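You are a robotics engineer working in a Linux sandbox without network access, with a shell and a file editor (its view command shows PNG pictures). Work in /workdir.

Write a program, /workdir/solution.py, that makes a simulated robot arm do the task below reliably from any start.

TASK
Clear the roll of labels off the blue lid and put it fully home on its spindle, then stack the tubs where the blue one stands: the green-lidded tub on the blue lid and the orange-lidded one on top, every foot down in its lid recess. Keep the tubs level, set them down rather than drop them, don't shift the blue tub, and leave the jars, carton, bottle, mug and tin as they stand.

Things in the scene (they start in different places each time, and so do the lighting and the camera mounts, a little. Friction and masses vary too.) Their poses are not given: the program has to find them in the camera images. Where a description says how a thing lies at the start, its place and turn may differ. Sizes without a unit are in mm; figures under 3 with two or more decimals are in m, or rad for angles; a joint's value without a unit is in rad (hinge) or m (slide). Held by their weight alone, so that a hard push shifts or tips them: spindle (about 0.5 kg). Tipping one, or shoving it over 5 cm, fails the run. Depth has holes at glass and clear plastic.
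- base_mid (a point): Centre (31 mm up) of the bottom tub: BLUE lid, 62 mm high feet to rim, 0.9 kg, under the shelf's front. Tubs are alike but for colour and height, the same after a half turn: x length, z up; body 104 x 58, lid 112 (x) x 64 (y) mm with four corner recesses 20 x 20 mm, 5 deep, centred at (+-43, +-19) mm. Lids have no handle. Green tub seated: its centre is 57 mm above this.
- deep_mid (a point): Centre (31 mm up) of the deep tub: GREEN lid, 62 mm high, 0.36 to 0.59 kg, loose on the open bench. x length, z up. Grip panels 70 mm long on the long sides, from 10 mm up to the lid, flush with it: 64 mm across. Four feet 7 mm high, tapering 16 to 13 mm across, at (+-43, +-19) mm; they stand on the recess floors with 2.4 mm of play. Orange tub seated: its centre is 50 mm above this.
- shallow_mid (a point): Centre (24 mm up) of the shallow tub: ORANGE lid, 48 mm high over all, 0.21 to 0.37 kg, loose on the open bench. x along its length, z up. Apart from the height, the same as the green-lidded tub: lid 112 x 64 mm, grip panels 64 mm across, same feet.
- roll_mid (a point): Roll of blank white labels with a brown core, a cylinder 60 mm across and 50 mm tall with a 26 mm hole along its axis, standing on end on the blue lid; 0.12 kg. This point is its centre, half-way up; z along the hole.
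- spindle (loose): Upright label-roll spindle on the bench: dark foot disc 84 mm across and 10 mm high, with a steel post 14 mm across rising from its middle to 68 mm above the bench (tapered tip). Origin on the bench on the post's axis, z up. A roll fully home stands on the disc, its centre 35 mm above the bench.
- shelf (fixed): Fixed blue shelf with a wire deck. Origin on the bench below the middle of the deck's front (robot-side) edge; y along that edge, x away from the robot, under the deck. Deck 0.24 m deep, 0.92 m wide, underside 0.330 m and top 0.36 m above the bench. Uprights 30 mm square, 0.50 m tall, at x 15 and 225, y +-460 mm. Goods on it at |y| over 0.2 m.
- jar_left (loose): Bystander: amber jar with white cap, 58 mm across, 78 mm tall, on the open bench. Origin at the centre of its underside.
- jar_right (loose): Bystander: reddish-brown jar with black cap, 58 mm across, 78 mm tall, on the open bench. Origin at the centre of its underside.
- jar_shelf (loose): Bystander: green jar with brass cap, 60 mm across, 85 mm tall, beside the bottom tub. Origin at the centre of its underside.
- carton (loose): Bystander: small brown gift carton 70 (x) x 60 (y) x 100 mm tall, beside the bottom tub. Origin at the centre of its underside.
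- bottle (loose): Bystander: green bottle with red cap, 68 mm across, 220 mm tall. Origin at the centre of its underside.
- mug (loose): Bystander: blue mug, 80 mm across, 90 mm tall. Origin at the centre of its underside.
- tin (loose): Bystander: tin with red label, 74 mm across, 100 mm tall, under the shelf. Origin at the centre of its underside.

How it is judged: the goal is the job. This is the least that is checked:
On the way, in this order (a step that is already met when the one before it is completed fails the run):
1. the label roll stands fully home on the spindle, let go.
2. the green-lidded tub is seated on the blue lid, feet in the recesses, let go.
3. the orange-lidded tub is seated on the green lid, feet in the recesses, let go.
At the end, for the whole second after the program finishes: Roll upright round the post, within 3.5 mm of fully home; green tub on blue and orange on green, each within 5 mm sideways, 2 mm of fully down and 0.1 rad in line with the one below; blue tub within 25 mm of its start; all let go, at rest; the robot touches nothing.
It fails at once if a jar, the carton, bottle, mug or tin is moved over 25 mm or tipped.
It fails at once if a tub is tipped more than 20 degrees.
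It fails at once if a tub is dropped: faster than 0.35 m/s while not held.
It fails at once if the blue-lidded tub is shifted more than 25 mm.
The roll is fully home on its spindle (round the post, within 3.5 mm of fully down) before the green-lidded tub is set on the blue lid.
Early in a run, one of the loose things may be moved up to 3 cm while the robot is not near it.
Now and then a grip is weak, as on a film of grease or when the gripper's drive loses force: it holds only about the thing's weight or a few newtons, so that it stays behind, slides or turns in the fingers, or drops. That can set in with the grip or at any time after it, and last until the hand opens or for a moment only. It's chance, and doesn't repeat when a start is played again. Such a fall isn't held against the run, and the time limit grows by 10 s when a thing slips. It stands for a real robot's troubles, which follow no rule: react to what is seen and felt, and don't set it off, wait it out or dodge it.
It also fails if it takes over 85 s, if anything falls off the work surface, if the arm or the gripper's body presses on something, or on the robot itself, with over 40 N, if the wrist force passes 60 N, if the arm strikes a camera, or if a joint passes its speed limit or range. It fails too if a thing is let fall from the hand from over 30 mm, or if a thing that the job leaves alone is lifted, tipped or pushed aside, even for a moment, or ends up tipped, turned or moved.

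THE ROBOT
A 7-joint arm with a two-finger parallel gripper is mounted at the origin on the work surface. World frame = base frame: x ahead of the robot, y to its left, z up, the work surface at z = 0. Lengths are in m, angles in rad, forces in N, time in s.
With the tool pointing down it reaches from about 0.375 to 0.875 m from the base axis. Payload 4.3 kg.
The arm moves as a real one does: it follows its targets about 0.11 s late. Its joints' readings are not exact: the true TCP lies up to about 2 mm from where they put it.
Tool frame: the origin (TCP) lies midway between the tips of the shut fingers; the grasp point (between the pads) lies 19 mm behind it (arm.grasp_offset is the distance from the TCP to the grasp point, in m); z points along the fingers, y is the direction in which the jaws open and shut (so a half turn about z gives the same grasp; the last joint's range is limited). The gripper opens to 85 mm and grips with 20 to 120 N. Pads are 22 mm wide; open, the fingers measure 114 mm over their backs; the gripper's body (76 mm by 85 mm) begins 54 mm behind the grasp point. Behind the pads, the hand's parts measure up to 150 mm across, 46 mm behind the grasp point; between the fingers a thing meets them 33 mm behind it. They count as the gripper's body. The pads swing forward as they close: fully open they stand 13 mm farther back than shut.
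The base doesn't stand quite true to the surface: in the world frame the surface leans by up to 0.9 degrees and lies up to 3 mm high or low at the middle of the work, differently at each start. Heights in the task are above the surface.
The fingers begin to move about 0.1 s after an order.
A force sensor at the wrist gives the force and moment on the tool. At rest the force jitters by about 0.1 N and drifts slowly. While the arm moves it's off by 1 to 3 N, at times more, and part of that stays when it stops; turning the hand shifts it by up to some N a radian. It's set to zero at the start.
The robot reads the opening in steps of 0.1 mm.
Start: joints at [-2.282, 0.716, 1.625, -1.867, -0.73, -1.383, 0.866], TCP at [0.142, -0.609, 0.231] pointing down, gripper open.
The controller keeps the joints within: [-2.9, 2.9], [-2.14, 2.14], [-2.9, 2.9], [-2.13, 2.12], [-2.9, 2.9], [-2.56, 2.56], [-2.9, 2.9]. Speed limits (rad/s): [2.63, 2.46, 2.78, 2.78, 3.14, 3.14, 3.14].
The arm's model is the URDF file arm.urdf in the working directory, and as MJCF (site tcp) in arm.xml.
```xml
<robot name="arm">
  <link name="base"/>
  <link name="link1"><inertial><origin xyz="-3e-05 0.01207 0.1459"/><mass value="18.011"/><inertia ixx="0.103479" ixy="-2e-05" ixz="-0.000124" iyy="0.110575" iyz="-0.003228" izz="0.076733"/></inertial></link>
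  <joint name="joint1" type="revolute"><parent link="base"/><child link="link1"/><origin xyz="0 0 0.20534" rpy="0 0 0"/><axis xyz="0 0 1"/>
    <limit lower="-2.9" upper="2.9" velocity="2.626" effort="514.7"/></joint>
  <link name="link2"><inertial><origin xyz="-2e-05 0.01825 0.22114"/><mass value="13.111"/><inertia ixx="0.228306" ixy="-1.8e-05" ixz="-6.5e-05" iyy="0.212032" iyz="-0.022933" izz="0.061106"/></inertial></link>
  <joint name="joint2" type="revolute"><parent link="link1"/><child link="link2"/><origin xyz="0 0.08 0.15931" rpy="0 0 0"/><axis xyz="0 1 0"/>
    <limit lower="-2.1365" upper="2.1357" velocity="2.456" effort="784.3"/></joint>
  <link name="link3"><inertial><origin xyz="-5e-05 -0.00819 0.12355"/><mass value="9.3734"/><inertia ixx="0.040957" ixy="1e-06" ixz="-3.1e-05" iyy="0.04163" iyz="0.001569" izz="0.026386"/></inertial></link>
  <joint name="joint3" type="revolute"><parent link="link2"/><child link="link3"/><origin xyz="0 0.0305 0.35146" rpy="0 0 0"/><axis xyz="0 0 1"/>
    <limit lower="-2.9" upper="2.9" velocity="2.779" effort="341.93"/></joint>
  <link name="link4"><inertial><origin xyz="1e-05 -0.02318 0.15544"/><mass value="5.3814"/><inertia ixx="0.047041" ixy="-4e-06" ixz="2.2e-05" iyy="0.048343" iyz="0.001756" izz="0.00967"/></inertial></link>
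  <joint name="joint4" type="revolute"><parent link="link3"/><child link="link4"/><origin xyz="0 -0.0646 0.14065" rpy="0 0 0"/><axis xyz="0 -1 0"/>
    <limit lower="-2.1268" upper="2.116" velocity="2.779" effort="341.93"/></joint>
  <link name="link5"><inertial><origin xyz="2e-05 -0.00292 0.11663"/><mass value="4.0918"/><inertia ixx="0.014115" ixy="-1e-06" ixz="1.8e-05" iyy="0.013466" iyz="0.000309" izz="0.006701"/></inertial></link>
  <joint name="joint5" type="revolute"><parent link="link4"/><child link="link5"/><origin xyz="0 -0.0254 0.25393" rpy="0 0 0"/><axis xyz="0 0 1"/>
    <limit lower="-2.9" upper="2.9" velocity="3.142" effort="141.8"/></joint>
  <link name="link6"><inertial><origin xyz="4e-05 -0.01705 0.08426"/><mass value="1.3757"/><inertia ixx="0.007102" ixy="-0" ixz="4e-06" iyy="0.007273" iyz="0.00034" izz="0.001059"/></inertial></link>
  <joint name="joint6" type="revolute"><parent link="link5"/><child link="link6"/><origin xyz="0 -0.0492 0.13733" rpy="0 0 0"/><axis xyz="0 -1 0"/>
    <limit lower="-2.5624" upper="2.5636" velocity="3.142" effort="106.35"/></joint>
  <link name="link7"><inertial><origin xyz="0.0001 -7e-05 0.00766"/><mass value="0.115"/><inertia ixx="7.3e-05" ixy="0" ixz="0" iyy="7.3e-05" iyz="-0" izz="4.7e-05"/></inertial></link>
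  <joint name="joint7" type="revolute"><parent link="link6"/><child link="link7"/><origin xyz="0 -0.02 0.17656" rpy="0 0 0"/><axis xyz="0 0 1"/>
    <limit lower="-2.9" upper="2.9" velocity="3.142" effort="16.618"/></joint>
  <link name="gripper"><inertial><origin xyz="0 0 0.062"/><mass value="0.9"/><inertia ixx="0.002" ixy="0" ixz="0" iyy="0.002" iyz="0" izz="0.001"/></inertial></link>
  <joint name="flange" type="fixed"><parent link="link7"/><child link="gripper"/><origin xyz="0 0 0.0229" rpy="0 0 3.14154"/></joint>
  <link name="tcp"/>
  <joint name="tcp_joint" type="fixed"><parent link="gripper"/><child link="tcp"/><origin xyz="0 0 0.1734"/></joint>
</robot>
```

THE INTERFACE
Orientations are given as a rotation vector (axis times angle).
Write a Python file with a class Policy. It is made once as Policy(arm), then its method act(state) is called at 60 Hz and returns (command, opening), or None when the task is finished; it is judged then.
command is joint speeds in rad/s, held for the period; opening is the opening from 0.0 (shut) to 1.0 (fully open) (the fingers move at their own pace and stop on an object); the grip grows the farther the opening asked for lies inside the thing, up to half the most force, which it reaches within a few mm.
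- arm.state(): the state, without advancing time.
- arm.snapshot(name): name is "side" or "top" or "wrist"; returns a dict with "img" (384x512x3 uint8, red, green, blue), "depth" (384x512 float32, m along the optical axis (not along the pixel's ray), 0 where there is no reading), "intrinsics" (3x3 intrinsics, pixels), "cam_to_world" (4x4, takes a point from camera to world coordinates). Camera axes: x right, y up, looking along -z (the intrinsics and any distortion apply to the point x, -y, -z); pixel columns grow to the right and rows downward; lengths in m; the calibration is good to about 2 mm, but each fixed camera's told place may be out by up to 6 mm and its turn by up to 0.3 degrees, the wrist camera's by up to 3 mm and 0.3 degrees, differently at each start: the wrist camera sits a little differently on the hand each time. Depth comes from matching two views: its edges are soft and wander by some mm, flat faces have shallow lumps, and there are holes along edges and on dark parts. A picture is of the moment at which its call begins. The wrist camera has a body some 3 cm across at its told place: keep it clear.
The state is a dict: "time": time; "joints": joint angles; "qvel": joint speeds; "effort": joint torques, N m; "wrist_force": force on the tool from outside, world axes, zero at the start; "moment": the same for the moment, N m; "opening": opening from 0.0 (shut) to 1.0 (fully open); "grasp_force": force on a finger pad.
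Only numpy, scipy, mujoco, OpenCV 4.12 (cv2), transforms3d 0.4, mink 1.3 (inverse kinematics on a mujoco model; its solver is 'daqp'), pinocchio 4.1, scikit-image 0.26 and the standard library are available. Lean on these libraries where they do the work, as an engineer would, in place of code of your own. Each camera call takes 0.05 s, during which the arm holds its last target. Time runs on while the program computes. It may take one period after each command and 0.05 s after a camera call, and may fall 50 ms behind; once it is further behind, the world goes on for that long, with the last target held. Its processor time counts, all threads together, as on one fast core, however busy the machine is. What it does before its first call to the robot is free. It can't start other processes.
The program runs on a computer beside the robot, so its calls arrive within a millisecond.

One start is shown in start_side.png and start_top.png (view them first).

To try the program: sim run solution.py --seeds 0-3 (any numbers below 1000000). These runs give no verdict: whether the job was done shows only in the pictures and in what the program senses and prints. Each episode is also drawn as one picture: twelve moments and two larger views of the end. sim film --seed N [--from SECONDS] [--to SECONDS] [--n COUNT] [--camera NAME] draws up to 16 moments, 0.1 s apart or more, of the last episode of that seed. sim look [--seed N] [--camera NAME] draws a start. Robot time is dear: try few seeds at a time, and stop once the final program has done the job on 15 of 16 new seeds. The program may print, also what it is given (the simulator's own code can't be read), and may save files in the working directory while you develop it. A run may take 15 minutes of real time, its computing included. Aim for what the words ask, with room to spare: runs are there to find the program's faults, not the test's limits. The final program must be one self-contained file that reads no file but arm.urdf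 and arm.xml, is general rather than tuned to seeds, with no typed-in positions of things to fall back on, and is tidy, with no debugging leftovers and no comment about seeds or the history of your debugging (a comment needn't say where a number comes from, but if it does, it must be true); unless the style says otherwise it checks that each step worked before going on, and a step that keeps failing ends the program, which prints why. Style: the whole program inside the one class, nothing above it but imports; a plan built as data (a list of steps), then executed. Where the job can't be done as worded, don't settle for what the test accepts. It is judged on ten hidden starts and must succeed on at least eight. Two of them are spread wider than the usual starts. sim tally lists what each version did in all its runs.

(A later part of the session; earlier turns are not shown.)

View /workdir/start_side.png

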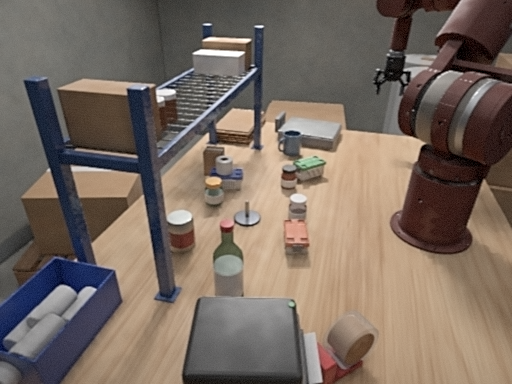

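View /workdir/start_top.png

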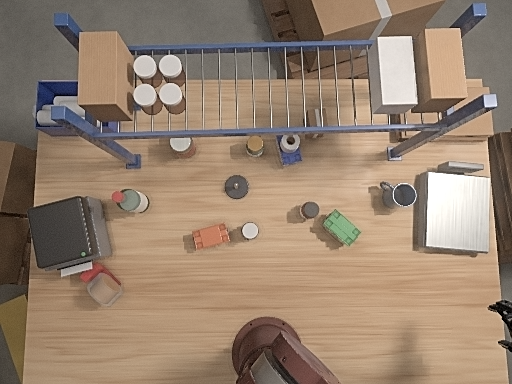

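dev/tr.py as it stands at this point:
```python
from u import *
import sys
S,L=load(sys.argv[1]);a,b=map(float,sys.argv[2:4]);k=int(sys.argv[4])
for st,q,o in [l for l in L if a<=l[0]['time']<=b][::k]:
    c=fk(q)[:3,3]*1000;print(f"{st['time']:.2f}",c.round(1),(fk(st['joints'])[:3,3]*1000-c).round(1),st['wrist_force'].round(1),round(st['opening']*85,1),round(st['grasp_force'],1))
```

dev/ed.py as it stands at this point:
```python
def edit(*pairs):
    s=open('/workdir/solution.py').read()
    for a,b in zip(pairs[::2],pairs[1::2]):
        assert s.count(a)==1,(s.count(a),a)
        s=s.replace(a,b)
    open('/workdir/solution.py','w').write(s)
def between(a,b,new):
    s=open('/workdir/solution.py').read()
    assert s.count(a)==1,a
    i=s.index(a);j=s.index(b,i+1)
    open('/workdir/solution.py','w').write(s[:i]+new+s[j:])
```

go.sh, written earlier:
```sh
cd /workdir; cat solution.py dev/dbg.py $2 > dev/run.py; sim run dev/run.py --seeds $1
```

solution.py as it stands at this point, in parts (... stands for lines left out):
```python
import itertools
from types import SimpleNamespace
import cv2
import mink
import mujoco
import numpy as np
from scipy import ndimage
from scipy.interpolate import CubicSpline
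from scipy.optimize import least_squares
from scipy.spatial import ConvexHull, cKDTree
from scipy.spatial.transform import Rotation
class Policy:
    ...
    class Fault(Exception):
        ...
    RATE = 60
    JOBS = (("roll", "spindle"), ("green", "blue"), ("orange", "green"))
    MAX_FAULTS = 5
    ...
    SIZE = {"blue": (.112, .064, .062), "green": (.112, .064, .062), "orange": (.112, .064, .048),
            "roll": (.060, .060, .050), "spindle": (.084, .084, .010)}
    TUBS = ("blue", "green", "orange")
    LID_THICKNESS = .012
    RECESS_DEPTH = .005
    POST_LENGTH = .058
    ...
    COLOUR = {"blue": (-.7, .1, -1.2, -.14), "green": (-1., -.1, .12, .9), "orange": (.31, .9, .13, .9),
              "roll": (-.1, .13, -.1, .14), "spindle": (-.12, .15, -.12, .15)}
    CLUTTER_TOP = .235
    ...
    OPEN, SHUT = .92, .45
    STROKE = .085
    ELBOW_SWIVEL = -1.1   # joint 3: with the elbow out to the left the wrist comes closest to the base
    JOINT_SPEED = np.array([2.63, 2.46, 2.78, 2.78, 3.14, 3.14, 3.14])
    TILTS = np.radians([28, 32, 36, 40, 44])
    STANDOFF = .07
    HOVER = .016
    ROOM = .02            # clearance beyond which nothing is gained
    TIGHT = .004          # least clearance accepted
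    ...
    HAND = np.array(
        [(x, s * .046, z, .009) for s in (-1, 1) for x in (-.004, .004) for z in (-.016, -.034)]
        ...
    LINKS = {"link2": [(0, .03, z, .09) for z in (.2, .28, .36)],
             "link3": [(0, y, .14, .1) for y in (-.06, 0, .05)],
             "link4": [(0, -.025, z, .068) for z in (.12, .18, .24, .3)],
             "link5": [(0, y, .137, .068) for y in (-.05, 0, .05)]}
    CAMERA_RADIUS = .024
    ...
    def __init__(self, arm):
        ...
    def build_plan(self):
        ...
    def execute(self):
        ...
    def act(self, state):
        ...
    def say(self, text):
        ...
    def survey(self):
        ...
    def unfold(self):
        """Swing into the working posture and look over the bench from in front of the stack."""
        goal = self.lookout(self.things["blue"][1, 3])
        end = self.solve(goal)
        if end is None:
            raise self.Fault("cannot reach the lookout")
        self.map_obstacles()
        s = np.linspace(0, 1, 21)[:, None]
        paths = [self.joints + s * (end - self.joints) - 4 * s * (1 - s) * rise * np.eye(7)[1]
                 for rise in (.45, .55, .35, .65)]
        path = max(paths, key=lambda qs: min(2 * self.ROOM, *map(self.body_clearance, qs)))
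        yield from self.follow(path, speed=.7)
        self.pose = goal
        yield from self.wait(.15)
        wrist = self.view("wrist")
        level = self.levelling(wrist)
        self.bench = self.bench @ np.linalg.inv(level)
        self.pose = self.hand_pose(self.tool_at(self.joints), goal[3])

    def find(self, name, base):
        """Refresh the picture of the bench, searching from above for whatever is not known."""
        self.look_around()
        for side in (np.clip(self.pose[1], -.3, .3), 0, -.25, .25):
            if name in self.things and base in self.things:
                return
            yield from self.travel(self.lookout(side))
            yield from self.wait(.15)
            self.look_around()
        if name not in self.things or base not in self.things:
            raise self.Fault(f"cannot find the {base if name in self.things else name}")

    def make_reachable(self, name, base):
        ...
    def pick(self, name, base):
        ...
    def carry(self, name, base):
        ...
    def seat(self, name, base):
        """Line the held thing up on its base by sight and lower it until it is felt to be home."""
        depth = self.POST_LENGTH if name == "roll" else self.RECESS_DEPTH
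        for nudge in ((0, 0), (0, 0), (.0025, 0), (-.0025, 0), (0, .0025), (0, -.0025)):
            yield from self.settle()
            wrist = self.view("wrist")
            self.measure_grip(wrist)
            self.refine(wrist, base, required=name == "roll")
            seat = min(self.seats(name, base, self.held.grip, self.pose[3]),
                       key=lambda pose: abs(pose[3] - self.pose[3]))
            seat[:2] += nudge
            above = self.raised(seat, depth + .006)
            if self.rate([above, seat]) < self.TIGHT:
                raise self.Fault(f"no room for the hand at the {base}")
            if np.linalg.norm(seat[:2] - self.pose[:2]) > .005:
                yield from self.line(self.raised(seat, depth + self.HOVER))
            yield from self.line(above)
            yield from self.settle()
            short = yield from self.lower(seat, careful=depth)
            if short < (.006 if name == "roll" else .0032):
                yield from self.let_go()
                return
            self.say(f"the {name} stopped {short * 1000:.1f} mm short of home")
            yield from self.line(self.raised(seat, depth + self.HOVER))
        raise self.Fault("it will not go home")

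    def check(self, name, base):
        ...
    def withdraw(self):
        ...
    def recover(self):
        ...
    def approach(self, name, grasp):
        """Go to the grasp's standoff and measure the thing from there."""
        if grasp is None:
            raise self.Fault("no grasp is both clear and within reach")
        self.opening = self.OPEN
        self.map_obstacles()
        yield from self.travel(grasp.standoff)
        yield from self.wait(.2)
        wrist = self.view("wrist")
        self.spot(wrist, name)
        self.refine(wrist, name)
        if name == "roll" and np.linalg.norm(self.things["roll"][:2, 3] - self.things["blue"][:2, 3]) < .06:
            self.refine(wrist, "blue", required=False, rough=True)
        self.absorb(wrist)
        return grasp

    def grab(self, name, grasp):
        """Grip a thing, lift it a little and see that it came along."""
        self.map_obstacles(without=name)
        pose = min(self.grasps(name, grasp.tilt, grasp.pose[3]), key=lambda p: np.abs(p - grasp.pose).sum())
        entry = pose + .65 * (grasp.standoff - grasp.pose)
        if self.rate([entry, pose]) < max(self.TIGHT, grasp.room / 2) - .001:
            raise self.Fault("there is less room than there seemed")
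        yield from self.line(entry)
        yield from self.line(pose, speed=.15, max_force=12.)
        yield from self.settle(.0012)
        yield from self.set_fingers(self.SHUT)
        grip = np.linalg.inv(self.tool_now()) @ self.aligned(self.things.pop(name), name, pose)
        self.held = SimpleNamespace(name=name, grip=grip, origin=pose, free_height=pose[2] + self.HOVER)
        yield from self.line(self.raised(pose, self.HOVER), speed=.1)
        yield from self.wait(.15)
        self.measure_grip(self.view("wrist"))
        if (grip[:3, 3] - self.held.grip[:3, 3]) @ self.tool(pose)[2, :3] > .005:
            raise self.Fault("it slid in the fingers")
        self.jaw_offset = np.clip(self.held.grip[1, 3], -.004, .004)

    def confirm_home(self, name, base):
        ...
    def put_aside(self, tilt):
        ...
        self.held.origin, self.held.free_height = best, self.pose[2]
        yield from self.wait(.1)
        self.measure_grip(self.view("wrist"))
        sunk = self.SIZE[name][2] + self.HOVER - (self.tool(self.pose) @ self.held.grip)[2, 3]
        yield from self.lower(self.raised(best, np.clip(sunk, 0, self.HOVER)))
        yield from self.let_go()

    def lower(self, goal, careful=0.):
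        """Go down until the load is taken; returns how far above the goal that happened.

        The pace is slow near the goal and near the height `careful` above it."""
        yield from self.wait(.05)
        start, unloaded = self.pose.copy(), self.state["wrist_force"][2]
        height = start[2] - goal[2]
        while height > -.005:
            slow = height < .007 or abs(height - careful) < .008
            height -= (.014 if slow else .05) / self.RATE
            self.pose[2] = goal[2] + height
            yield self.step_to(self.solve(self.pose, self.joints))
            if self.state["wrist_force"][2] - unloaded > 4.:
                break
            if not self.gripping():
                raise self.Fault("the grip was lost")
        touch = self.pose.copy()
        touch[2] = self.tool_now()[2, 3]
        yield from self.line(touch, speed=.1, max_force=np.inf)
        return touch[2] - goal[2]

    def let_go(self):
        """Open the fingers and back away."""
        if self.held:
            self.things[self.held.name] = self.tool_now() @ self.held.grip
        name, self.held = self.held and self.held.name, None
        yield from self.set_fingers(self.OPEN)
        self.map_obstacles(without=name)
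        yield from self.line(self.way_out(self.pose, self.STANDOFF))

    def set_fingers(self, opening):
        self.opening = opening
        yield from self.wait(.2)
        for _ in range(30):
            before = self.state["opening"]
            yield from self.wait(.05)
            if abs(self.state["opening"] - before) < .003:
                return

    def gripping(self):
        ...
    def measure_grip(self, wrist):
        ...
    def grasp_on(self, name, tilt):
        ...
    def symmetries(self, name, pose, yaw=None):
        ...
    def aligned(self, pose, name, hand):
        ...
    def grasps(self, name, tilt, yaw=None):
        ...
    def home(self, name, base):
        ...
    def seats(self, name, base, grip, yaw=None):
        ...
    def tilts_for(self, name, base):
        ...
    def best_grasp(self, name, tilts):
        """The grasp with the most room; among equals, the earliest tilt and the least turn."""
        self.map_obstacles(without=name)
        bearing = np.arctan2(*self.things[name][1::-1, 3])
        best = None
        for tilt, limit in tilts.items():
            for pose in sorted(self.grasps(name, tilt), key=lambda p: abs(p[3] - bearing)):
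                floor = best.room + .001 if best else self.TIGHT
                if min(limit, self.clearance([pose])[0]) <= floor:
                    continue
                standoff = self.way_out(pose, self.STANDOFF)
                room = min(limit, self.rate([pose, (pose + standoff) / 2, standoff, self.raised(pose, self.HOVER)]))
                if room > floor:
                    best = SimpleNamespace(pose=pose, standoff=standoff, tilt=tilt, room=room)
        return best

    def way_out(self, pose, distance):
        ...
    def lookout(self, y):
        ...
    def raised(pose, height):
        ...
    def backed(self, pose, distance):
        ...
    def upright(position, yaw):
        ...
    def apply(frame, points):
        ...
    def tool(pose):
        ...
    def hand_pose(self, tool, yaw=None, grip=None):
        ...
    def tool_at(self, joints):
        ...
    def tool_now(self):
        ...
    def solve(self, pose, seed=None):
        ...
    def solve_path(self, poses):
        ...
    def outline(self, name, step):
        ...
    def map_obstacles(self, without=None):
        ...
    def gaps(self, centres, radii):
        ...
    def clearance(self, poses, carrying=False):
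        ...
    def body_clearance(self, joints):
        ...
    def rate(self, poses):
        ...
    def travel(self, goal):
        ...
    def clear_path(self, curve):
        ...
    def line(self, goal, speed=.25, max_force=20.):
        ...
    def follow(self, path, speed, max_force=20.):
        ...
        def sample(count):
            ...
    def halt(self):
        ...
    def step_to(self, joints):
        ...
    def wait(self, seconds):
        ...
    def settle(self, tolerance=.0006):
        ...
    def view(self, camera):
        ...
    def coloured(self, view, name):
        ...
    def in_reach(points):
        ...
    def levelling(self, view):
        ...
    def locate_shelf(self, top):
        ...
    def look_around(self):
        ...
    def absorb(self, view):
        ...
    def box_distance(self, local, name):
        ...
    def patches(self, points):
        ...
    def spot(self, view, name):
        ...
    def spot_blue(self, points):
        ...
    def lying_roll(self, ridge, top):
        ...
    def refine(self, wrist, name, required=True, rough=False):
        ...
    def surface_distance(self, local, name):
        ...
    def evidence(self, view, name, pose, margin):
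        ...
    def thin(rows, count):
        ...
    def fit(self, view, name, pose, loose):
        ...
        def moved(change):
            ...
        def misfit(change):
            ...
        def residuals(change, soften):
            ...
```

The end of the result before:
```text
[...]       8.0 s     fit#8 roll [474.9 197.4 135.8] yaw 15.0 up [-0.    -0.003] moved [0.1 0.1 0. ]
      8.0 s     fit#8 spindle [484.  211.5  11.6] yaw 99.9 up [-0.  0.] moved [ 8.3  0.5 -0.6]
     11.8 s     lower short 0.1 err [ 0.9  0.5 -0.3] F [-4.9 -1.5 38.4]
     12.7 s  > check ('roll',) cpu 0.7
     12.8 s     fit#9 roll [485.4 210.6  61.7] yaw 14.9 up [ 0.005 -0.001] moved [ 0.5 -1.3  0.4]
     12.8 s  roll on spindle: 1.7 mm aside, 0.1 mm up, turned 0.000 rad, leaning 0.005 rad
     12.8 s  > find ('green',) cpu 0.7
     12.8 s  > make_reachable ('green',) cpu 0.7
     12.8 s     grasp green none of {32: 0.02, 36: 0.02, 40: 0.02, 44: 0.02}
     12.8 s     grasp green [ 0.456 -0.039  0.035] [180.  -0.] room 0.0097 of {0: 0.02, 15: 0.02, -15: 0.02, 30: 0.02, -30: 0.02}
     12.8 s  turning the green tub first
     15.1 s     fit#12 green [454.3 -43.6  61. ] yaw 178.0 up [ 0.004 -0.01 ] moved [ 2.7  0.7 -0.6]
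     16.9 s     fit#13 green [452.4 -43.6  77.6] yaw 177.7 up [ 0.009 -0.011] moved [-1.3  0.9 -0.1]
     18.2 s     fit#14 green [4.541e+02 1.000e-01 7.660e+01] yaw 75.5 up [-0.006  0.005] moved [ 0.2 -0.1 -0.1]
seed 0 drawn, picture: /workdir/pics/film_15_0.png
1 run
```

```bash
cd /workdir/dev; python tr.py 0 4.8 6.2 4; echo; python tr.py 0 11.4 12.5 2; echo; python tr.py 0 18.7 20 1
```

```text
4.80 [693.3  72.1  89.9] [-0.3 -0.8 -4.5] [ 2.7 -4.5  0.3] 78.2 0.0
4.87 [693.3  72.1  89.9] [-0.3 -0.8 -4.4] [ 2.5 -4.8  1.1] 78.2 0.0
4.93 [693.3  72.1  89.9] [ 0.4 -0.3 -2.6] [ 3.1 -3.8  1.4] 78.2 0.0
5.00 [693.3  72.1  89.9] [ 1.2  0.3 -0.4] [ 2.8 -4.7  1.6] 78.2 0.0
5.07 [693.3  72.1  89.9] [1.8 0.7 1.2] [ 3.  -4.7  1.4] 78.2 0.0
5.13 [693.3  72.1  89.9] [2.1 0.9 1.9] [ 2.4 -4.6  1.5] 78.2 0.0
5.20 [693.3  72.1  89.9] [2.1 0.9 2. ] [ 2.4 -4.6  1.4] 78.2 0.0
5.27 [693.3  72.1  89.9] [2.1 0.9 2. ] [ 2.6 -4.7  1.7] 78.2 0.0
5.33 [693.3  72.1  89.9] [2.1 0.9 2. ] [ 2.6 -4.6  1.7] 78.2 0.0
5.40 [693.3  72.1  89.9] [1.8 0.7 1.9] [ 2.5 -4.3  1.4] 78.2 0.0
5.47 [693.3  72.1  89.9] [1.4 0.4 1.7] [ 2.5 -4.6  1.8] 78.2 0.0
5.53 [693.3  72.1  89.9] [1.  0.2 1.5] [ 2.9 -4.8  1.3] 76.9 0.0
5.60 [693.3  72.1  89.9] [0.9 0.1 1.4] [ 2.6 -4.7  1.5] 67.9 0.0
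5.67 [693.3  72.1  89.9] [0.9 0.1 1.6] [-12.5  -2.9  44.5] 58.6 52.8
5.73 [693.3  72.1  89.9] [ 0.9 -0.1  2. ] [-1.  -2.1 14.3] 57.7 61.1
5.80 [693.3  72.1  91.9] [ 0.9 -0.1  0.1] [ 0.7 -3.6  9.1] 57.7 62.2
5.87 [693.3  72.1  97.9] [ 1.  -0.  -5.8] [ 2.9 -4.9  0.3] 57.6 64.0
5.93 [693.3  72.1 103.8] [  0.8   0.1 -10.1] [ 3.7 -4.1 -0.1] 57.6 64.1
6.00 [693.3  72.1 105.9] [-0.8 -0.7 -8.5] [ 3.5 -3.8  0.2] 57.6 64.0
6.07 [693.3  72.1 105.9] [-2.4 -1.2 -3.1] [ 2.5 -4.1  0.9] 57.6 64.0
6.13 [693.3  72.1 105.9] [-2.1 -0.4  1.5] [ 2.1 -4.8  0.9] 57.6 64.0

11.40 [493.8 211.5  44.1] [-0.2 -0.6  0.9] [ 2.5 -4.6  0.3] 57.6 64.1
11.43 [493.8 211.5  43.7] [-0.1 -0.3  1.3] [ 2.8 -4.4 -0. ] 57.6 64.1
11.47 [493.8 211.5  43.2] [-0.   0.1  1.7] [ 2.5 -4.5 -0.1] 57.6 64.1
11.50 [493.9 211.5  42.7] [0.2 0.5 2.1] [ 2.6 -4.3 -0.2] 57.6 64.1
11.53 [493.9 211.5  42.3] [0.3 0.8 2.4] [ 2.7 -4.3  0.6] 57.6 64.1
11.57 [493.9 211.5  41.8] [0.4 1.  2.6] [ 2.7 -4.   0.5] 57.6 64.1
11.60 [493.9 211.5  41.3] [0.5 1.2 2.8] [ 2.6 -4.2  0.7] 57.6 64.1
11.63 [493.9 211.5  40.9] [0.5 1.1 2.8] [ 2.6 -4.5  1.1] 57.6 64.1
11.67 [493.9 211.5  40.4] [0.4 1.1 2.7] [ 2.7 -4.6  0.7] 57.6 64.1
11.70 [493.9 211.5  39.9] [0.4 0.9 2.6] [ 2.8 -4.6  0.6] 57.6 64.1
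11.73 [493.9 211.5  39.5] [0.3 0.8 2.4] [ 3.4 -4.8  0.6] 57.6 64.1
11.77 [493.9 211.5  39.5] [0.2 0.7 1.8] [ 3.5 -4.1  7.6] 57.6 64.9
11.80 [493.9 211.5  40.5] [0.4 0.6 0.4] [-10.2  -1.7  55.5] 57.6 69.3
11.83 [493.9 211.5  41.2] [ 0.8  0.5 -0.4] [-7.6 -2.2 49.8] 57.6 68.0
11.87 [493.9 211.5  41.2] [ 1.   0.4 -0.2] [-1.4 -0.6 24.8] 57.6 65.7
11.90 [493.9 211.5  41.2] [ 1.1  0.2 -0.1] [ 1.4 -2.5 12.3] 57.6 65.0
11.93 [493.9 211.5  41.2] [ 1.1  0.2 -0.1] [ 0.5 -2.6 15. ] 57.6 65.3
11.97 [493.9 211.5  41.2] [ 1.1  0.2 -0.2] [ 2.1 -4.2 -0.1] 59.0 4.9
12.00 [493.9 211.5  41.2] [ 1.1  0.2 -0.1] [ 3.1 -4.5  1.7] 63.4 0.0
12.03 [493.9 211.5  41.2] [ 1.1  0.2 -0.1] [ 3.1 -4.7  1.4] 68.1 0.0
12.07 [493.9 211.5  41.2] [ 1.1  0.2 -0.2] [ 3.3 -4.6  1.3] 72.6 0.0
12.10 [493.9 211.5  41.2] [ 1.   0.1 -0.2] [ 2.9 -4.5  1.5] 77.0 0.0
12.13 [493.9 211.5  41.2] [ 0.8 -0.  -0.2] [ 3.  -4.5  1.3] 78.0 0.0
12.17 [493.9 211.5  41.2] [ 0.6 -0.1 -0.2] [ 2.9 -4.5  1.2] 78.2 0.0
12.20 [493.9 211.5  41.5] [ 0.5 -0.2 -0.4] [ 3.  -4.5  1.5] 78.2 0.0
12.23 [493.8 211.5  43.5] [ 0.4 -0.1 -2.2] [ 2.8 -4.3  1.5] 78.2 0.0
12.27 [493.8 211.5  47.2] [ 0.4 -0.1 -5.8] [ 2.5 -4.3  1.2] 78.2 0.0
12.30 [493.8 211.5  52.4] [  0.4  -0.1 -10.6] [ 2.5 -3.6  0.9] 78.2 0.0
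12.33 [493.8 211.5  58.5] [  0.3  -0.8 -15.8] [ 3.  -3.4  1.4] 78.2 0.0
12.37 [493.8 211.5  64.9] [  0.   -2.3 -20.5] [ 2.9 -3.5  0.2] 78.2 0.0
12.40 [493.7 211.5  71.4] [ -0.5  -4.3 -24.2] [ 2.1 -3.9 -0.5] 78.2 0.0
12.43 [493.7 211.5  77.9] [ -1.3  -6.4 -26.8] [ 2.7 -4.1  0.8] 78.2 0.0
12.47 [493.7 211.5  84.3] [ -2.2  -8.1 -28.2] [ 2.2 -3.7  1.1] 78.2 0.0
12.50 [493.7 211.5  90.8] [ -3.   -9.2 -28.6] [ 2.3 -3.9  0.6] 78.2 0.0

18.71 [455.9  -2.8  44. ] [-0.2  1.5  1.6] [ 1.5 -0.5 -3.9] 62.5 66.7
18.73 [455.9  -2.8  43.8] [-0.4  1.3  1.5] [ 1.1 -0.6 -4.3] 62.5 66.7
18.74 [455.9  -2.8  43.6] [-0.5  1.1  1.4] [ 1.1 -0.9 -3.8] 62.5 66.7
18.76 [455.9  -2.8  43.3] [-0.6  1.   1.3] [ 1.2 -0.7 -3.8] 62.5 66.7
18.77 [455.9  -2.8  43.1] [-0.6  0.9  1.3] [ 1.4 -0.6 -3.8] 62.5 66.7
18.79 [455.9  -2.8  42.9] [-0.6  0.8  1.3] [ 1.6 -0.6 -3.7] 62.5 66.7
18.81 [455.9  -2.8  42.6] [-0.6  0.8  1.3] [ 1.7 -0.2 -3.8] 62.5 66.7
18.82 [455.9  -2.8  42.4] [-0.5  0.7  1.4] [ 1.4 -0.2 -4. ] 62.5 66.7
18.84 [455.9  -2.8  42.2] [-0.4  0.7  1.4] [ 1.3 -0.4 -4.2] 62.5 66.7
18.86 [455.9  -2.8  41.9] [-0.2  0.7  1.5] [ 1.7 -0.4 -3.8] 62.5 66.7
18.88 [455.9  -2.8  41.7] [-0.1  0.7  1.6] [ 1.7 -0.6 -3.9] 62.5 66.7
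18.89 [455.9  -2.8  41.5] [0.  0.7 1.7] [ 2.1 -0.9 -3.7] 62.5 66.7
18.91 [455.9  -2.8  41.2] [0.1 0.8 1.7] [ 2.2 -1.  -3.8] 62.5 66.7
18.93 [455.9  -2.8  41. ] [0.2 0.7 1.8] [ 2.1 -0.9 -3.7] 62.5 66.7
18.94 [455.9  -2.8  40.8] [0.3 0.7 1.9] [ 2.1 -0.8 -3.7] 62.5 66.7
18.96 [455.9  -2.8  40.5] [0.4 0.7 2. ] [ 2.1 -0.9 -3.7] 62.5 66.7
18.98 [455.9  -2.8  40.3] [0.5 0.7 2. ] [ 1.6 -1.  -4. ] 62.5 66.7
18.99 [455.9  -2.8  40.1] [0.5 0.7 2.1] [ 1.8 -1.1 -4. ] 62.5 66.7
19.01 [455.9  -2.8  39.8] [0.5 0.6 2.1] [ 1.6 -1.  -4. ] 62.5 66.7
19.02 [455.9  -2.8  39.6] [0.6 0.6 2.1] [ 1.7 -1.  -3.9] 62.5 66.7
19.04 [455.9  -2.8  39.4] [0.6 0.6 2.1] [ 1.7 -1.1 -3.7] 62.5 66.7
19.06 [455.9  -2.8  39.1] [0.6 0.5 2.1] [ 1.8 -1.  -3.7] 62.5 66.7
19.07 [455.9  -2.8  38.9] [0.6 0.5 2.1] [ 1.6 -1.1 -4. ] 62.5 66.7
19.09 [455.9  -2.8  38.7] [0.6 0.5 2.1] [ 1.7 -1.1 -4. ] 62.5 66.7
19.11 [455.9  -2.8  38.4] [0.6 0.5 2.1] [ 1.7 -0.8 -3.5] 62.5 66.7
19.12 [455.9  -2.8  38.2] [0.6 0.5 2.1] [ 1.5 -0.9 -3.5] 62.5 66.7
19.14 [455.9  -2.8  38. ] [0.6 0.4 2. ] [ 1.5 -0.8 -3.7] 62.5 66.7
19.16 [455.9  -2.8  38.2] [0.6 0.4 1.6] [ 1.1 -1.5  1. ] 62.5 67.3
19.18 [455.9  -2.8  38.6] [0.6 0.4 0.9] [ 0.9 -3.   8.6] 62.5 68.2
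19.19 [455.9  -2.8  39.1] [0.6 0.3 0.2] [ 2.9  2.2 41.3] 62.5 72.2
19.21 [455.9  -2.8  39.5] [ 0.6  0.3 -0.3] [ 4.8  7.1 67.4] 62.5 75.4
19.23 [455.9  -2.8  39.7] [ 0.6  0.2 -0.6] [ 6.5 13.3 82.6] 62.5 77.2
```

```bash
cd /workdir/dev; python - <<'E'
from ed import *
between('    def lower(self','    def let_go','''    def lower(self, goal, careful=0.):
        """Go down until something is touched; returns how far above the goal that happened.

        The arm is stiff and lags, so it creeps near the goal and near the height `careful`
        above it, and flinches at the touch."""
        yield from self.wait(.05)
        height, forces = self.pose[2] - goal[2], [self.state["wrist_force"][2]]
        while height > -.005:
            gap = min(height, abs(height - careful))
            height -= np.clip(4 * (gap - .004), .005, .05) / self.RATE
            self.pose[2] = goal[2] + height
            yield self.step_to(self.solve(self.pose, self.joints))
            forces.append(self.state["wrist_force"][2])
            if forces[-1] - min(forces[-10:]) > 3. or forces[-1] - forces[0] > 8.:
                break
            if not self.gripping():
                raise self.Fault("the grip was lost")
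        touch = self.tool_now()[2, 3]
        for rise in (.002, .002, .002, .0005):
            self.pose[2] = touch + rise
            yield self.step_to(self.solve(self.pose, self.joints))
        return touch - goal[2]

    def squeeze(self, name):
        """Close on a thing. The pads swing forward as they close, so the hand rises meanwhile."""
        loose = (self.SIZE[name][1] + .002) / self.STROKE
        yield from self.set_fingers(loose)
        for opening in np.linspace(loose, loose - .012 / self.STROKE, 24):
            self.opening = opening
            self.pose[2] += .0001
            yield self.step_to(self.solve(self.pose, self.joints))
        self.opening = self.SHUT
        yield from self.wait(.1)

''')
edit('''        yield from self.set_fingers(self.SHUT)
        grip = np.linalg.inv(self.tool_now()) @ self.aligned(self.things.pop(name), name, pose)
''','''        grip = np.linalg.inv(self.tool_now()) @ self.aligned(self.things[name], name, pose)
        yield from self.squeeze(name)
        del self.things[name]
''',
'floor = best.room + .001 if best','floor = best.room + .002 if best',
'self.raised(seat, depth + .006)','self.raised(seat, depth + .008)',
'''        yield from self.wait(.2)
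        for _ in range(30):''','''        yield from self.wait(.15)
        for _ in range(30):''')
E
bash go.sh 0
```

```text
seed 0: ran (48.2 s, 0.95 s of it while the program computed)
  peaks (forces smoothed over 0.04 s; joint_speed as a share of its limit): {'wrist_N': 25.27, 'joint_speed': 0.7}
  printed:
    log 1
      0.0 s  > survey () cpu 0.0
      0.0 s  > unfold () cpu 0.0
      2.7 s  > find ('roll',) cpu 0.1
      2.7 s  > make_reachable ('roll',) cpu 0.1
      2.7 s  > pick ('roll',) cpu 0.1
      2.7 s     grasp roll [0.698 0.072 0.085] [15. 28.] room 0.0200 of {28: 0.02, 32: 0.02, 36: 0.02, 40: 0.02, 44: 0.02}
      4.0 s     fit#6 roll [684.7  69.9 111.6] yaw 0.5 up [0.005 0.005] moved [-4.7 -0.  -0.4]
      4.0 s     fit#6 blue [682.9  67.1  61.7] yaw 3.9 up [-0.004 -0.001] moved [-2.5 -0.4 -2.4]
      6.7 s     fit#7 roll [682.2  71.7 126.6] yaw 14.9 up [0.006 0.002] moved [ 1.2  2.9 -0.9]
      6.7 s  > carry ('roll',) cpu 0.5
      7.9 s  > seat ('roll',) cpu 0.7
      8.6 s     fit#8 roll [474.5 197.5 135.5] yaw 15.0 up [-0.002  0.005] moved [-0.1 -0.3 -0. ]
      8.6 s     fit#8 spindle [484.  211.5  11.6] yaw 100.3 up [-0.002 -0.   ] moved [ 8.6  1.5 -0.6]
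     15.2 s     lower short -0.4 err [ 0.1  0.4 -0.6] F [ 2.8 -4.5  1.6]
     16.1 s  > check ('roll',) cpu 0.9
     16.2 s     fit#9 roll [484.3 210.8  61.7] yaw 15.1 up [-0.004  0.001] moved [ 0.4 -1.3  0.7]
     16.2 s  roll on spindle: 0.8 mm aside, 0.1 mm up, turned 0.000 rad, leaning 0.003 rad
     16.2 s  > find ('green',) cpu 0.9
     16.2 s  > make_reachable ('green',) cpu 0.9
     16.2 s     grasp green none of {28: 0.017, 32: 0.02, 36: 0.02, 40: 0.02, 44: 0.02}
     16.2 s     grasp green [ 0.456 -0.037  0.035] [176.  -0.] room 0.0072 of {0: 0.02, 15: 0.02, -15: 0.02, 30: 0.02, -30: 0.02}
     16.2 s  turning the green tub first
     18.5 s     fit#12 green [453.8 -43.5  60.9] yaw 178.0 up [ 0.    -0.009] moved [ 0.3  0.5 -0.6]
     20.7 s     fit#13 green [451.9 -43.6  77.3] yaw 177.6 up [ 0.01 -0.01] moved [-2.1  0.5 -2. ]
     22.1 s     fit#14 green [ 4.529e+02 -4.000e-01  7.750e+01] yaw 75.3 up [-0.005  0.001] moved [ 0.2 -0.1  0. ]
     24.0 s     lower short -0.2 err [ 0.7  0.2 -0.4] F [ 1.4 -2.   4.2]
     24.8 s  > pick ('green',) cpu 1.6
     24.8 s     grasp green [0.46  0.01  0.035] [75. 32.] room 0.0200 of {28: 0.016, 32: 0.02, 36: 0.02, 40: 0.02, 44: 0.02}
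     25.8 s     fit#15 green [454.1  -2.2  61.4] yaw 75.3 up [-0.002 -0.002] moved [-1.2 -5.9 -0.5]
     28.1 s     fit#16 green [455.6  -2.5  77.9] yaw 74.9 up [-0.001 -0.001] moved [ 0.3  0.2 -2. ]
     28.1 s  > carry ('green',) cpu 1.9
     30.1 s  > seat ('green',) cpu 2.9
     30.9 s     fit#17 green [681.9  67.3 139.9] yaw 3.9 up [-0.013 -0.006] moved [-0.4  0.3  0.1]
     30.9 s     fit#17 blue [682.9  67.3  61.9] yaw 3.8 up [-0.004 -0.   ] moved [0.1 0.2 0.3]
     34.5 s     lower short 0.0 err [ 0.4  0.2 -0. ] F [-0.6 -5.1 11.6]
     35.2 s  > check ('green',) cpu 3.0
     35.3 s     fit#18 green [683.2  66.7 119. ] yaw 3.7 up [-0.003  0.004] moved [ 0.1 -0.6  0.1]
     35.3 s     fit#18 blue [683.4  66.9  61.8] yaw 3.9 up [-0.003 -0.001] moved [ 0.4 -0.4 -0.1]
     35.3 s  green on blue: 0.3 mm aside, 0.2 mm up, turned 0.004 rad, leaning 0.005 rad
     35.3 s  > find ('orange',) cpu 3.0
     35.3 s  > make_reachable ('orange',) cpu 3.0
     35.3 s     grasp orange [ 0.437 -0.157  0.026] [45. 36.] room 0.0200 of {36: 0.02, 40: 0.02, 44: 0.02}
     35.3 s  > pick ('orange',) cpu 3.0
     35.3 s     grasp orange [ 0.437 -0.157  0.026] [45. 36.] room 0.0200 of {36: 0.02, 40: 0.02, 44: 0.02}
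     37.0 s     fit#21 orange [ 427.9 -160.5   46.1] yaw 42.1 up [0.001 0.   ] moved [-3.7 -4.8 -0.4]
     39.3 s     fit#22 orange [ 430.3 -161.5   62.6] yaw 41.8 up [-0.001 -0.005] moved [ 0.1  0.6 -2. ]
     39.3 s  > carry ('orange',) cpu 3.4
     41.0 s  > seat ('orange',) cpu 3.6
     41.8 s     fit#23 orange [682.   66.7 180. ] yaw 4.3 up [0.007 0.002] moved [-1.5  0.1 -4.7]
     41.8 s     fit#23 green [682.9  66.6 119. ] yaw 3.9 up [-0.003  0.004] moved [-0.3 -0.  -0.1]
     45.3 s     lower short -0.0 err [ 0.3  0.3 -0. ] F [ 1.8 -4.8  2.3]
     46.1 s  > check ('orange',) cpu 3.7
     46.2 s     fit#24 orange [682.9  66.4 161.9] yaw 3.9 up [0.006 0.   ] moved [-0.2 -0.6 -0. ]
     46.2 s     fit#24 green [683.3  66.2 119. ] yaw 4.0 up [-0.003  0.004] moved [ 0.4 -0.4  0.1]
     46.2 s  orange on green: 0.3 mm aside, -0.1 mm up, turned 0.003 rad, leaning 0.009 rad
     46.2 s  > withdraw () cpu 3.7
     46.9 s  done
seed 0 drawn, picture: /workdir/pics/film_16_0.png
1 run
```

View /workdir/pics/film_16_0.png

```bash
cd /workdir/dev; python tr.py 1 5.2 6.6 4; echo;python tr.py 1 38.3 42 6; echo; python tr.py 1 31.3 34.8 6;  python tr.py 1 34.3 34.7 1
```

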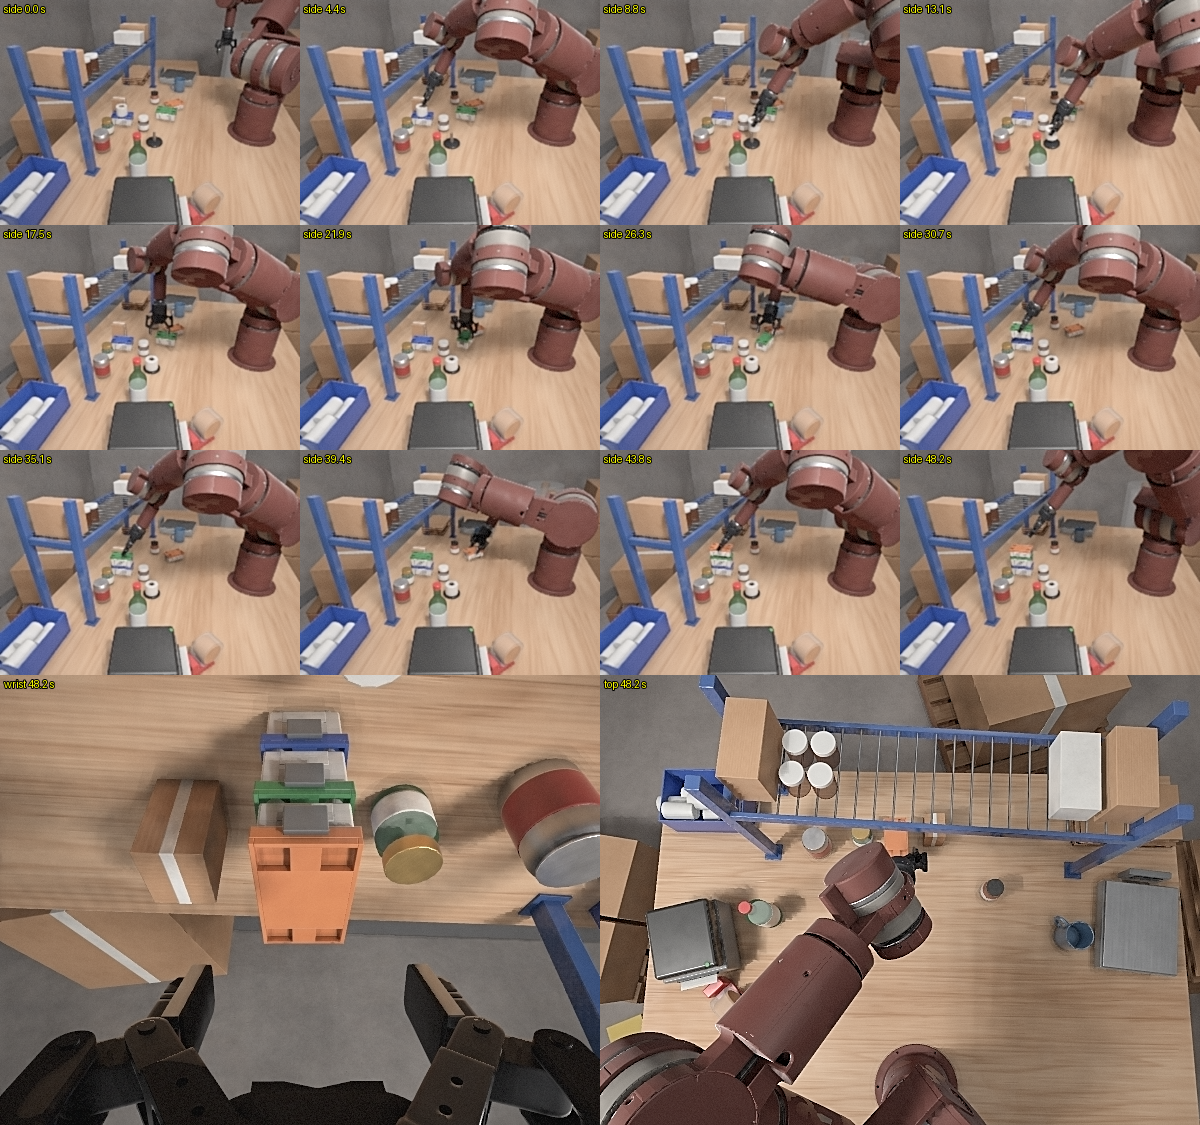

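```text
5.20 [693.2  72.2  90. ] [1.9 0.7 1.5] [ 2.5 -4.9  1.6] 78.2 0.0
5.27 [693.2  72.2  90. ] [2.1 0.9 2. ] [ 2.8 -4.7  1.9] 78.2 0.0
5.33 [693.2  72.2  90. ] [2.1 0.9 2. ] [ 2.7 -4.6  1.7] 78.2 0.0
5.40 [693.2  72.2  90. ] [2.1 0.9 2. ] [ 2.6 -4.4  1.6] 78.2 0.0
5.47 [693.2  72.2  90. ] [2.  0.9 2. ] [ 2.6 -4.4  1.7] 78.2 0.0
5.53 [693.2  72.2  90. ] [1.7 0.6 1.8] [ 2.8 -4.7  1.6] 78.2 0.0
5.60 [693.2  72.2  90. ] [1.3 0.3 1.6] [ 2.5 -4.5  1.6] 78.2 0.0
5.67 [693.2  72.2  90. ] [1.  0.1 1.5] [ 2.9 -4.5  1.5] 74.8 0.0
5.73 [693.2  72.2  90. ] [0.9 0.1 1.4] [ 2.9 -4.6  1.7] 65.6 0.0
5.80 [693.2  72.2  90. ] [0.9 0.  1.5] [ 2.7 -4.7  1.5] 62.0 0.1
5.87 [693.2  72.2  90.3] [ 0.9 -0.1  1.3] [ 2.9 -4.5  1.5] 62.0 0.0
5.93 [693.2  72.2  90.7] [0.9 0.  1. ] [ 3.  -4.7  1.2] 62.0 0.2
6.00 [693.2  72.2  91.1] [0.9 0.3 0.6] [ 3.2 -4.6  2. ] 60.7 0.2
6.07 [693.2  72.2  91.5] [0.9 0.5 0.5] [-1.5 -6.3 14.1] 59.0 26.0
6.13 [693.2  72.2  91.9] [1.1 0.5 0.6] [ 2.1 -5.2  2.5] 57.7 63.6
6.20 [693.2  72.2  92.3] [1.2 0.7 0.5] [ 3.1 -4.2  0.3] 57.6 64.0
6.27 [693.2  72.2  92.4] [1.  0.6 0.6] [ 2.8 -4.6  0.1] 56.9 55.1
6.33 [693.2  72.2  92.7] [0.5 0.3 0.5] [ 2.7 -4.3  0.4] 57.7 17.1
6.40 [693.2  72.2  97.1] [ 0.3  0.1 -3.9] [ 3.  -4.3  0.1] 57.8 14.7
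6.47 [693.2  72.2 102.7] [-0.1 -0.1 -8.8] [ 2.6 -4.3 -0.1] 57.8 14.5
6.53 [693.2  72.2 106. ] [-1.3 -0.9 -9.5] [ 2.2 -5.  -0.2] 57.8 14.5
6.60 [693.2  72.2 106. ] [-2.6 -1.5 -4.8] [ 2.2 -5.1  0.4] 57.8 14.5

38.30 [ 438.  -154.3   27. ] [ 1.4 -0.   2.2] [ 3.1 -2.9  1.9] 70.3 0.0
38.40 [ 438.  -154.3   27. ] [ 1.5 -0.1  2.2] [ 2.2 -2.5  3.2] 66.0 0.4
38.50 [ 438.  -154.3   27.5] [ 1.5 -0.1  1.7] [ 2.4 -2.2  3.2] 66.0 0.5
38.60 [ 438.  -154.3   28.1] [ 1.5 -0.1  1.1] [ 2.7 -2.8  2.1] 64.7 0.1
38.70 [ 437.9 -154.3   28.7] [ 1.7 -0.   0.8] [-1.3 -6.2 20.3] 62.6 60.7
38.80 [ 437.9 -154.3   29.3] [ 2.  -0.1  0.7] [ 3.  -2.8 -0.5] 62.5 65.7
38.90 [ 437.9 -154.3   29.4] [ 2.4 -0.1  1.1] [ 3.  -3.  -0.3] 62.5 65.7
39.00 [ 437.9 -154.3   34.1] [ 1.9  0.1 -3.3] [ 2.5 -2.6 -0.4] 62.5 65.7
39.10 [ 437.9 -154.3   42. ] [ 0.6  0.5 -9.5] [ 2.2 -1.6 -1. ] 62.5 65.7
39.20 [ 437.9 -154.3   43. ] [-0.4 -0.3 -3.9] [ 1.3 -2.4 -1.3] 62.5 65.7
39.30 [ 437.9 -154.3   43.1] [ 2.2 -1.   3. ] [ 2.9 -3.   0.3] 62.5 65.7
39.57 [ 439.  -153.2   47.1] [ 0.2 -2.3 -2.5] [ 2.4 -2.2 -1. ] 62.5 65.7
39.67 [ 442.6 -149.6   57.1] [ -3.8  -6.3 -12.7] [ 2.  -3.1 -0.9] 62.5 65.7
39.77 [ 449.8 -141.4   72.3] [ -9.7 -12.2 -22.3] [ 1.7 -4.1 -1.7] 62.5 65.7
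39.87 [ 461.9 -127.3   91.4] [-16.5 -19.7 -27.5] [ 2.4 -4.5 -1.2] 62.5 65.7
39.97 [ 478.9 -107.3  112. ] [-22.8 -27.9 -29.2] [ 1.3 -4.4 -1.2] 62.5 65.7
40.07 [499.7 -83.6 131.9] [-28.9 -33.3 -28. ] [ 0.9 -3.5 -1.1] 62.5 65.7
40.17 [523.2 -57.8 149.7] [-32.  -35.9 -24.2] [ 2.2 -3.3  0.1] 62.5 65.7
40.27 [548.9 -31.4 164.7] [-34.5 -35.7 -19.3] [ 1.3 -2.6  0.6] 62.5 65.7
40.37 [576.1  -5.7 176.1] [-39.3 -33.5 -15. ] [ 1.  -3.7 -0.3] 63.1 31.5
40.47 [604.2  18.1 183.1] [-40.3 -30.   -8.8] [ 3.4 -3.8  0.2] 63.3 21.5
40.57 [632.   38.  185.1] [-38. -24.  -1.] [ 2.9 -4.4 -0.1] 62.1 72.4
40.67 [656.8  52.2 182.2] [-34.2 -15.7   6.7] [ 3.2 -5.4  0. ] 62.1 72.5
40.77 [676.3  60.4 176.3] [-27.6  -7.2  10.8] [ 3.  -3.8 -0. ] 62.1 72.5
40.87 [688.9  64.  170.4] [-19.1  -1.4   9.6] [ 2.9 -3.9 -0.2] 62.1 72.5
40.97 [694.   65.  167.5] [-9.9  0.6  4.1] [ 3.7 -4.9 -1.2] 62.1 72.5
41.07 [694.1  65.  167.5] [-3.3  0.4 -1.4] [ 3.  -4.8 -1.1] 62.1 72.5
41.17 [694.1  65.  167.5] [-2.4  0.3 -2. ] [ 2.5 -5.  -1.2] 62.1 72.5
41.27 [694.1  65.  167.5] [-2.1  0.5 -0.6] [ 2.6 -5.1 -0.5] 62.1 72.5
41.37 [694.1  65.  167.5] [-1.8  0.6  0.4] [ 2.4 -5.  -0.8] 62.1 72.5
41.47 [694.1  65.  167.5] [-1.   0.8  0.9] [ 2.6 -5.  -0.8] 62.1 72.5
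41.57 [694.1  65.  167.5] [-0.1  1.1  1.5] [ 2.4 -4.8 -0.4] 62.1 72.5
41.67 [694.1  65.  167.5] [0.4 0.8 1.7] [ 2.4 -4.8 -0.7] 62.1 72.5
41.82 [694.3  65.1 167.1] [0.3 0.2 2.1] [ 2.2 -5.  -0.7] 62.1 72.5
41.92 [695.4  65.4 164.7] [-0.8 -0.2  4.3] [ 1.9 -5.4 -0.4] 62.1 72.5

31.30 [693.3  65.3 112.7] [ 0.9 -1.2 -0.9] [ 2.7 -5.  -2.4] 62.6 66.1
31.40 [693.3  65.3 112.7] [ 0.7 -0.6 -1.1] [ 2.6 -5.  -1.7] 62.6 66.1
31.50 [693.3  65.3 112.7] [ 0.5 -0.2 -1.2] [ 2.5 -4.9 -1.8] 62.6 66.1
31.60 [693.3  65.3 112.7] [ 0.5 -0.1 -1.1] [ 2.4 -5.2 -1.9] 62.6 66.1
31.70 [693.3  65.3 112.7] [ 0.6  0.2 -0.6] [ 2.7 -4.9 -1.8] 62.6 66.1
31.80 [693.3  65.3 112.7] [0.8 0.4 0. ] [ 2.6 -5.1 -1.5] 62.6 66.1
31.90 [693.3  65.3 111.9] [0.9 0.6 1.1] [ 2.6 -5.1 -1.9] 62.6 66.1
32.00 [693.3  65.3 110.8] [1.  0.8 2.3] [ 2.6 -5.  -1.9] 62.6 66.1
32.10 [693.3  65.3 110.1] [1.7 1.7 3.2] [ 2.5 -4.9 -1.8] 62.6 66.1
32.20 [693.3  65.3 109.6] [2.  2.1 3.6] [ 2.5 -5.1 -1.7] 62.6 66.1
32.30 [693.3  65.3 109.1] [1.8 2.1 2.9] [ 2.8 -5.  -1.8] 62.6 66.1
32.40 [693.3  65.3 108.6] [1.4 1.9 1.9] [ 2.6 -4.5 -1.8] 62.6 66.1
32.50 [693.3  65.3 108.1] [0.6 1.4 1. ] [ 2.3 -4.6 -1.9] 62.6 66.1
32.60 [693.3  65.3 107.6] [0.2 1.2 0.7] [ 2.3 -5.4 -1.7] 62.6 66.1
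32.70 [693.3  65.3 107.1] [0.2 0.9 0.8] [ 2.6 -5.2 -1.5] 62.6 66.1
32.80 [693.3  65.3 106.6] [0.3 0.7 0.8] [ 2.3 -5.3 -1.5] 62.6 66.1
32.90 [693.3  65.3 106.1] [0.3 0.6 0.8] [ 2.1 -5.1 -1.5] 62.6 66.1
33.00 [693.3  65.3 105.6] [0.2 0.5 0.7] [ 2.1 -5.1 -1.2] 62.6 66.1
33.10 [693.3  65.3 105.1] [0.2 0.5 0.7] [ 2.2 -4.7 -1.2] 62.6 66.1
33.20 [693.3  65.3 104.6] [0.2 0.6 0.7] [ 2.5 -5.  -1.4] 62.6 66.1
33.30 [693.3  65.3 104.1] [0.2 0.6 0.7] [ 2.7 -4.8 -1.6] 62.6 66.1
33.40 [693.3  65.3 103.6] [0.2 0.6 0.7] [ 2.7 -4.7 -1.6] 62.6 66.1
33.50 [693.3  65.3 103.1] [0.2 0.5 0.7] [ 2.5 -4.6 -1.6] 62.6 66.1
33.60 [693.3  65.3 102.6] [0.2 0.3 0.9] [ 2.7 -5.1 -1.9] 62.6 66.1
33.70 [693.3  65.3 102.1] [0.3 0.2 1. ] [ 2.7 -4.8 -1.7] 62.6 66.1
33.80 [693.3  65.3 101.6] [0.3 0.2 1. ] [ 2.8 -5.  -1.7] 62.6 66.1
33.90 [693.3  65.3 101.1] [0.3 0.2 1. ] [ 2.6 -5.2 -1.4] 62.6 66.1
34.00 [693.3  65.3 100.6] [0.3 0.2 1. ] [ 2.6 -5.3 -1.5] 62.6 66.1
34.10 [693.3  65.3 100.1] [0.3 0.2 1. ] [ 2.5 -5.1 -1.7] 62.6 66.1
34.20 [693.3  65.3  99.6] [0.3 0.2 1. ] [ 2.5 -5.  -1.8] 62.6 66.1
34.30 [693.3  65.3  99.1] [0.3 0.2 1. ] [ 2.5 -5.  -1.8] 62.6 66.1
34.40 [693.3  65.3 101.7] [ 0.3  0.2 -2. ] [ 0.9 -4.8  8.2] 62.6 67.3
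34.50 [693.3  65.3 100.2] [ 0.4  0.2 -0.6] [-0.4 -5.1 12.2] 62.6 67.9
34.60 [693.3  65.3 100.2] [ 0.4  0.2 -0.6] [ 2.9 -5.3  2.5] 68.4 0.0
34.70 [693.3  65.3 100.2] [ 0.4  0.2 -0.6] [ 2.8 -5.   2.2] 78.2 0.0
34.80 [691.1  65.1 103.7] [ 2.6  0.4 -4.1] [ 2.7 -5.   2.1] 78.2 0.0
34.30 [693.3  65.3  99.1] [0.3 0.2 1. ] [ 2.5 -5.  -1.8] 62.6 66.1
34.32 [693.3  65.3  99. ] [0.3 0.2 1. ] [ 2.6 -5.1 -2.1] 62.6 66.1
34.33 [693.3  65.3  98.9] [0.3 0.2 1. ] [ 2.6 -5.  -1.9] 62.6 66.1
34.35 [693.3  65.3  98.8] [0.3 0.2 1. ] [ 3.1 -5.1 -1.3] 62.6 66.1
34.37 [693.3  65.3  98.7] [0.3 0.2 1. ] [ 3.3 -5.2  0.5] 62.6 66.2
34.38 [693.3  65.3 101.7] [ 0.3  0.2 -2. ] [ 2.7 -5.   4. ] 62.6 66.7
34.40 [693.3  65.3 101.7] [ 0.3  0.2 -2. ] [ 0.9 -4.8  8.2] 62.6 67.3
34.42 [693.3  65.3 101.7] [ 0.4  0.2 -2.1] [-1.  -5.  12.6] 62.6 67.9
34.43 [693.3  65.3 100.2] [ 0.4  0.2 -0.6] [-1.1 -5.  12.7] 62.6 68.0
34.45 [693.3  65.3 100.2] [ 0.4  0.2 -0.6] [-0.6 -5.1 11.6] 62.6 67.9
34.47 [693.3  65.3 100.2] [ 0.4  0.2 -0.6] [-0.4 -5.1 12.2] 62.6 67.9
34.48 [693.3  65.3 100.2] [ 0.4  0.2 -0.6] [-0.4 -5.  11.9] 62.6 67.9
34.50 [693.3  65.3 100.2] [ 0.4  0.2 -0.6] [-0.4 -5.1 12.2] 62.6 67.9
34.52 [693.3  65.3 100.2] [ 0.4  0.2 -0.6] [-0.4 -5.1 12.1] 62.6 67.9
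34.53 [693.3  65.3 100.2] [ 0.4  0.2 -0.6] [-0.5 -5.1 12.1] 62.6 67.9
34.55 [693.3  65.3 100.2] [ 0.4  0.2 -0.6] [-0.4 -5.1 12.1] 62.6 67.9
34.57 [693.3  65.3 100.2] [ 0.3  0.2 -0.7] [ 1.6 -4.1  0.9] 64.0 1.1
34.58 [693.3  65.3 100.2] [ 0.4  0.2 -0.6] [ 2.7 -5.2  1.9] 66.1 0.0
34.60 [693.3  65.3 100.2] [ 0.4  0.2 -0.6] [ 2.9 -5.3  2.5] 68.4 0.0
34.62 [693.3  65.3 100.2] [ 0.4  0.2 -0.6] [ 2.6 -5.   1.7] 70.6 0.0
34.63 [693.3  65.3 100.2] [ 0.4  0.2 -0.6] [ 2.7 -5.   1.9] 73.0 0.0
34.65 [693.3  65.3 100.2] [ 0.4  0.2 -0.6] [ 2.9 -5.1  2.3] 75.2 0.0
34.67 [693.3  65.3 100.2] [ 0.4  0.2 -0.6] [ 2.7 -4.9  2.3] 77.1 0.0
34.68 [693.3  65.3 100.2] [ 0.4  0.2 -0.6] [ 2.8 -5.1  2.1] 77.9 0.0
34.70 [693.3  65.3 100.2] [ 0.4  0.2 -0.6] [ 2.8 -5.   2.2] 78.2 0.0
```

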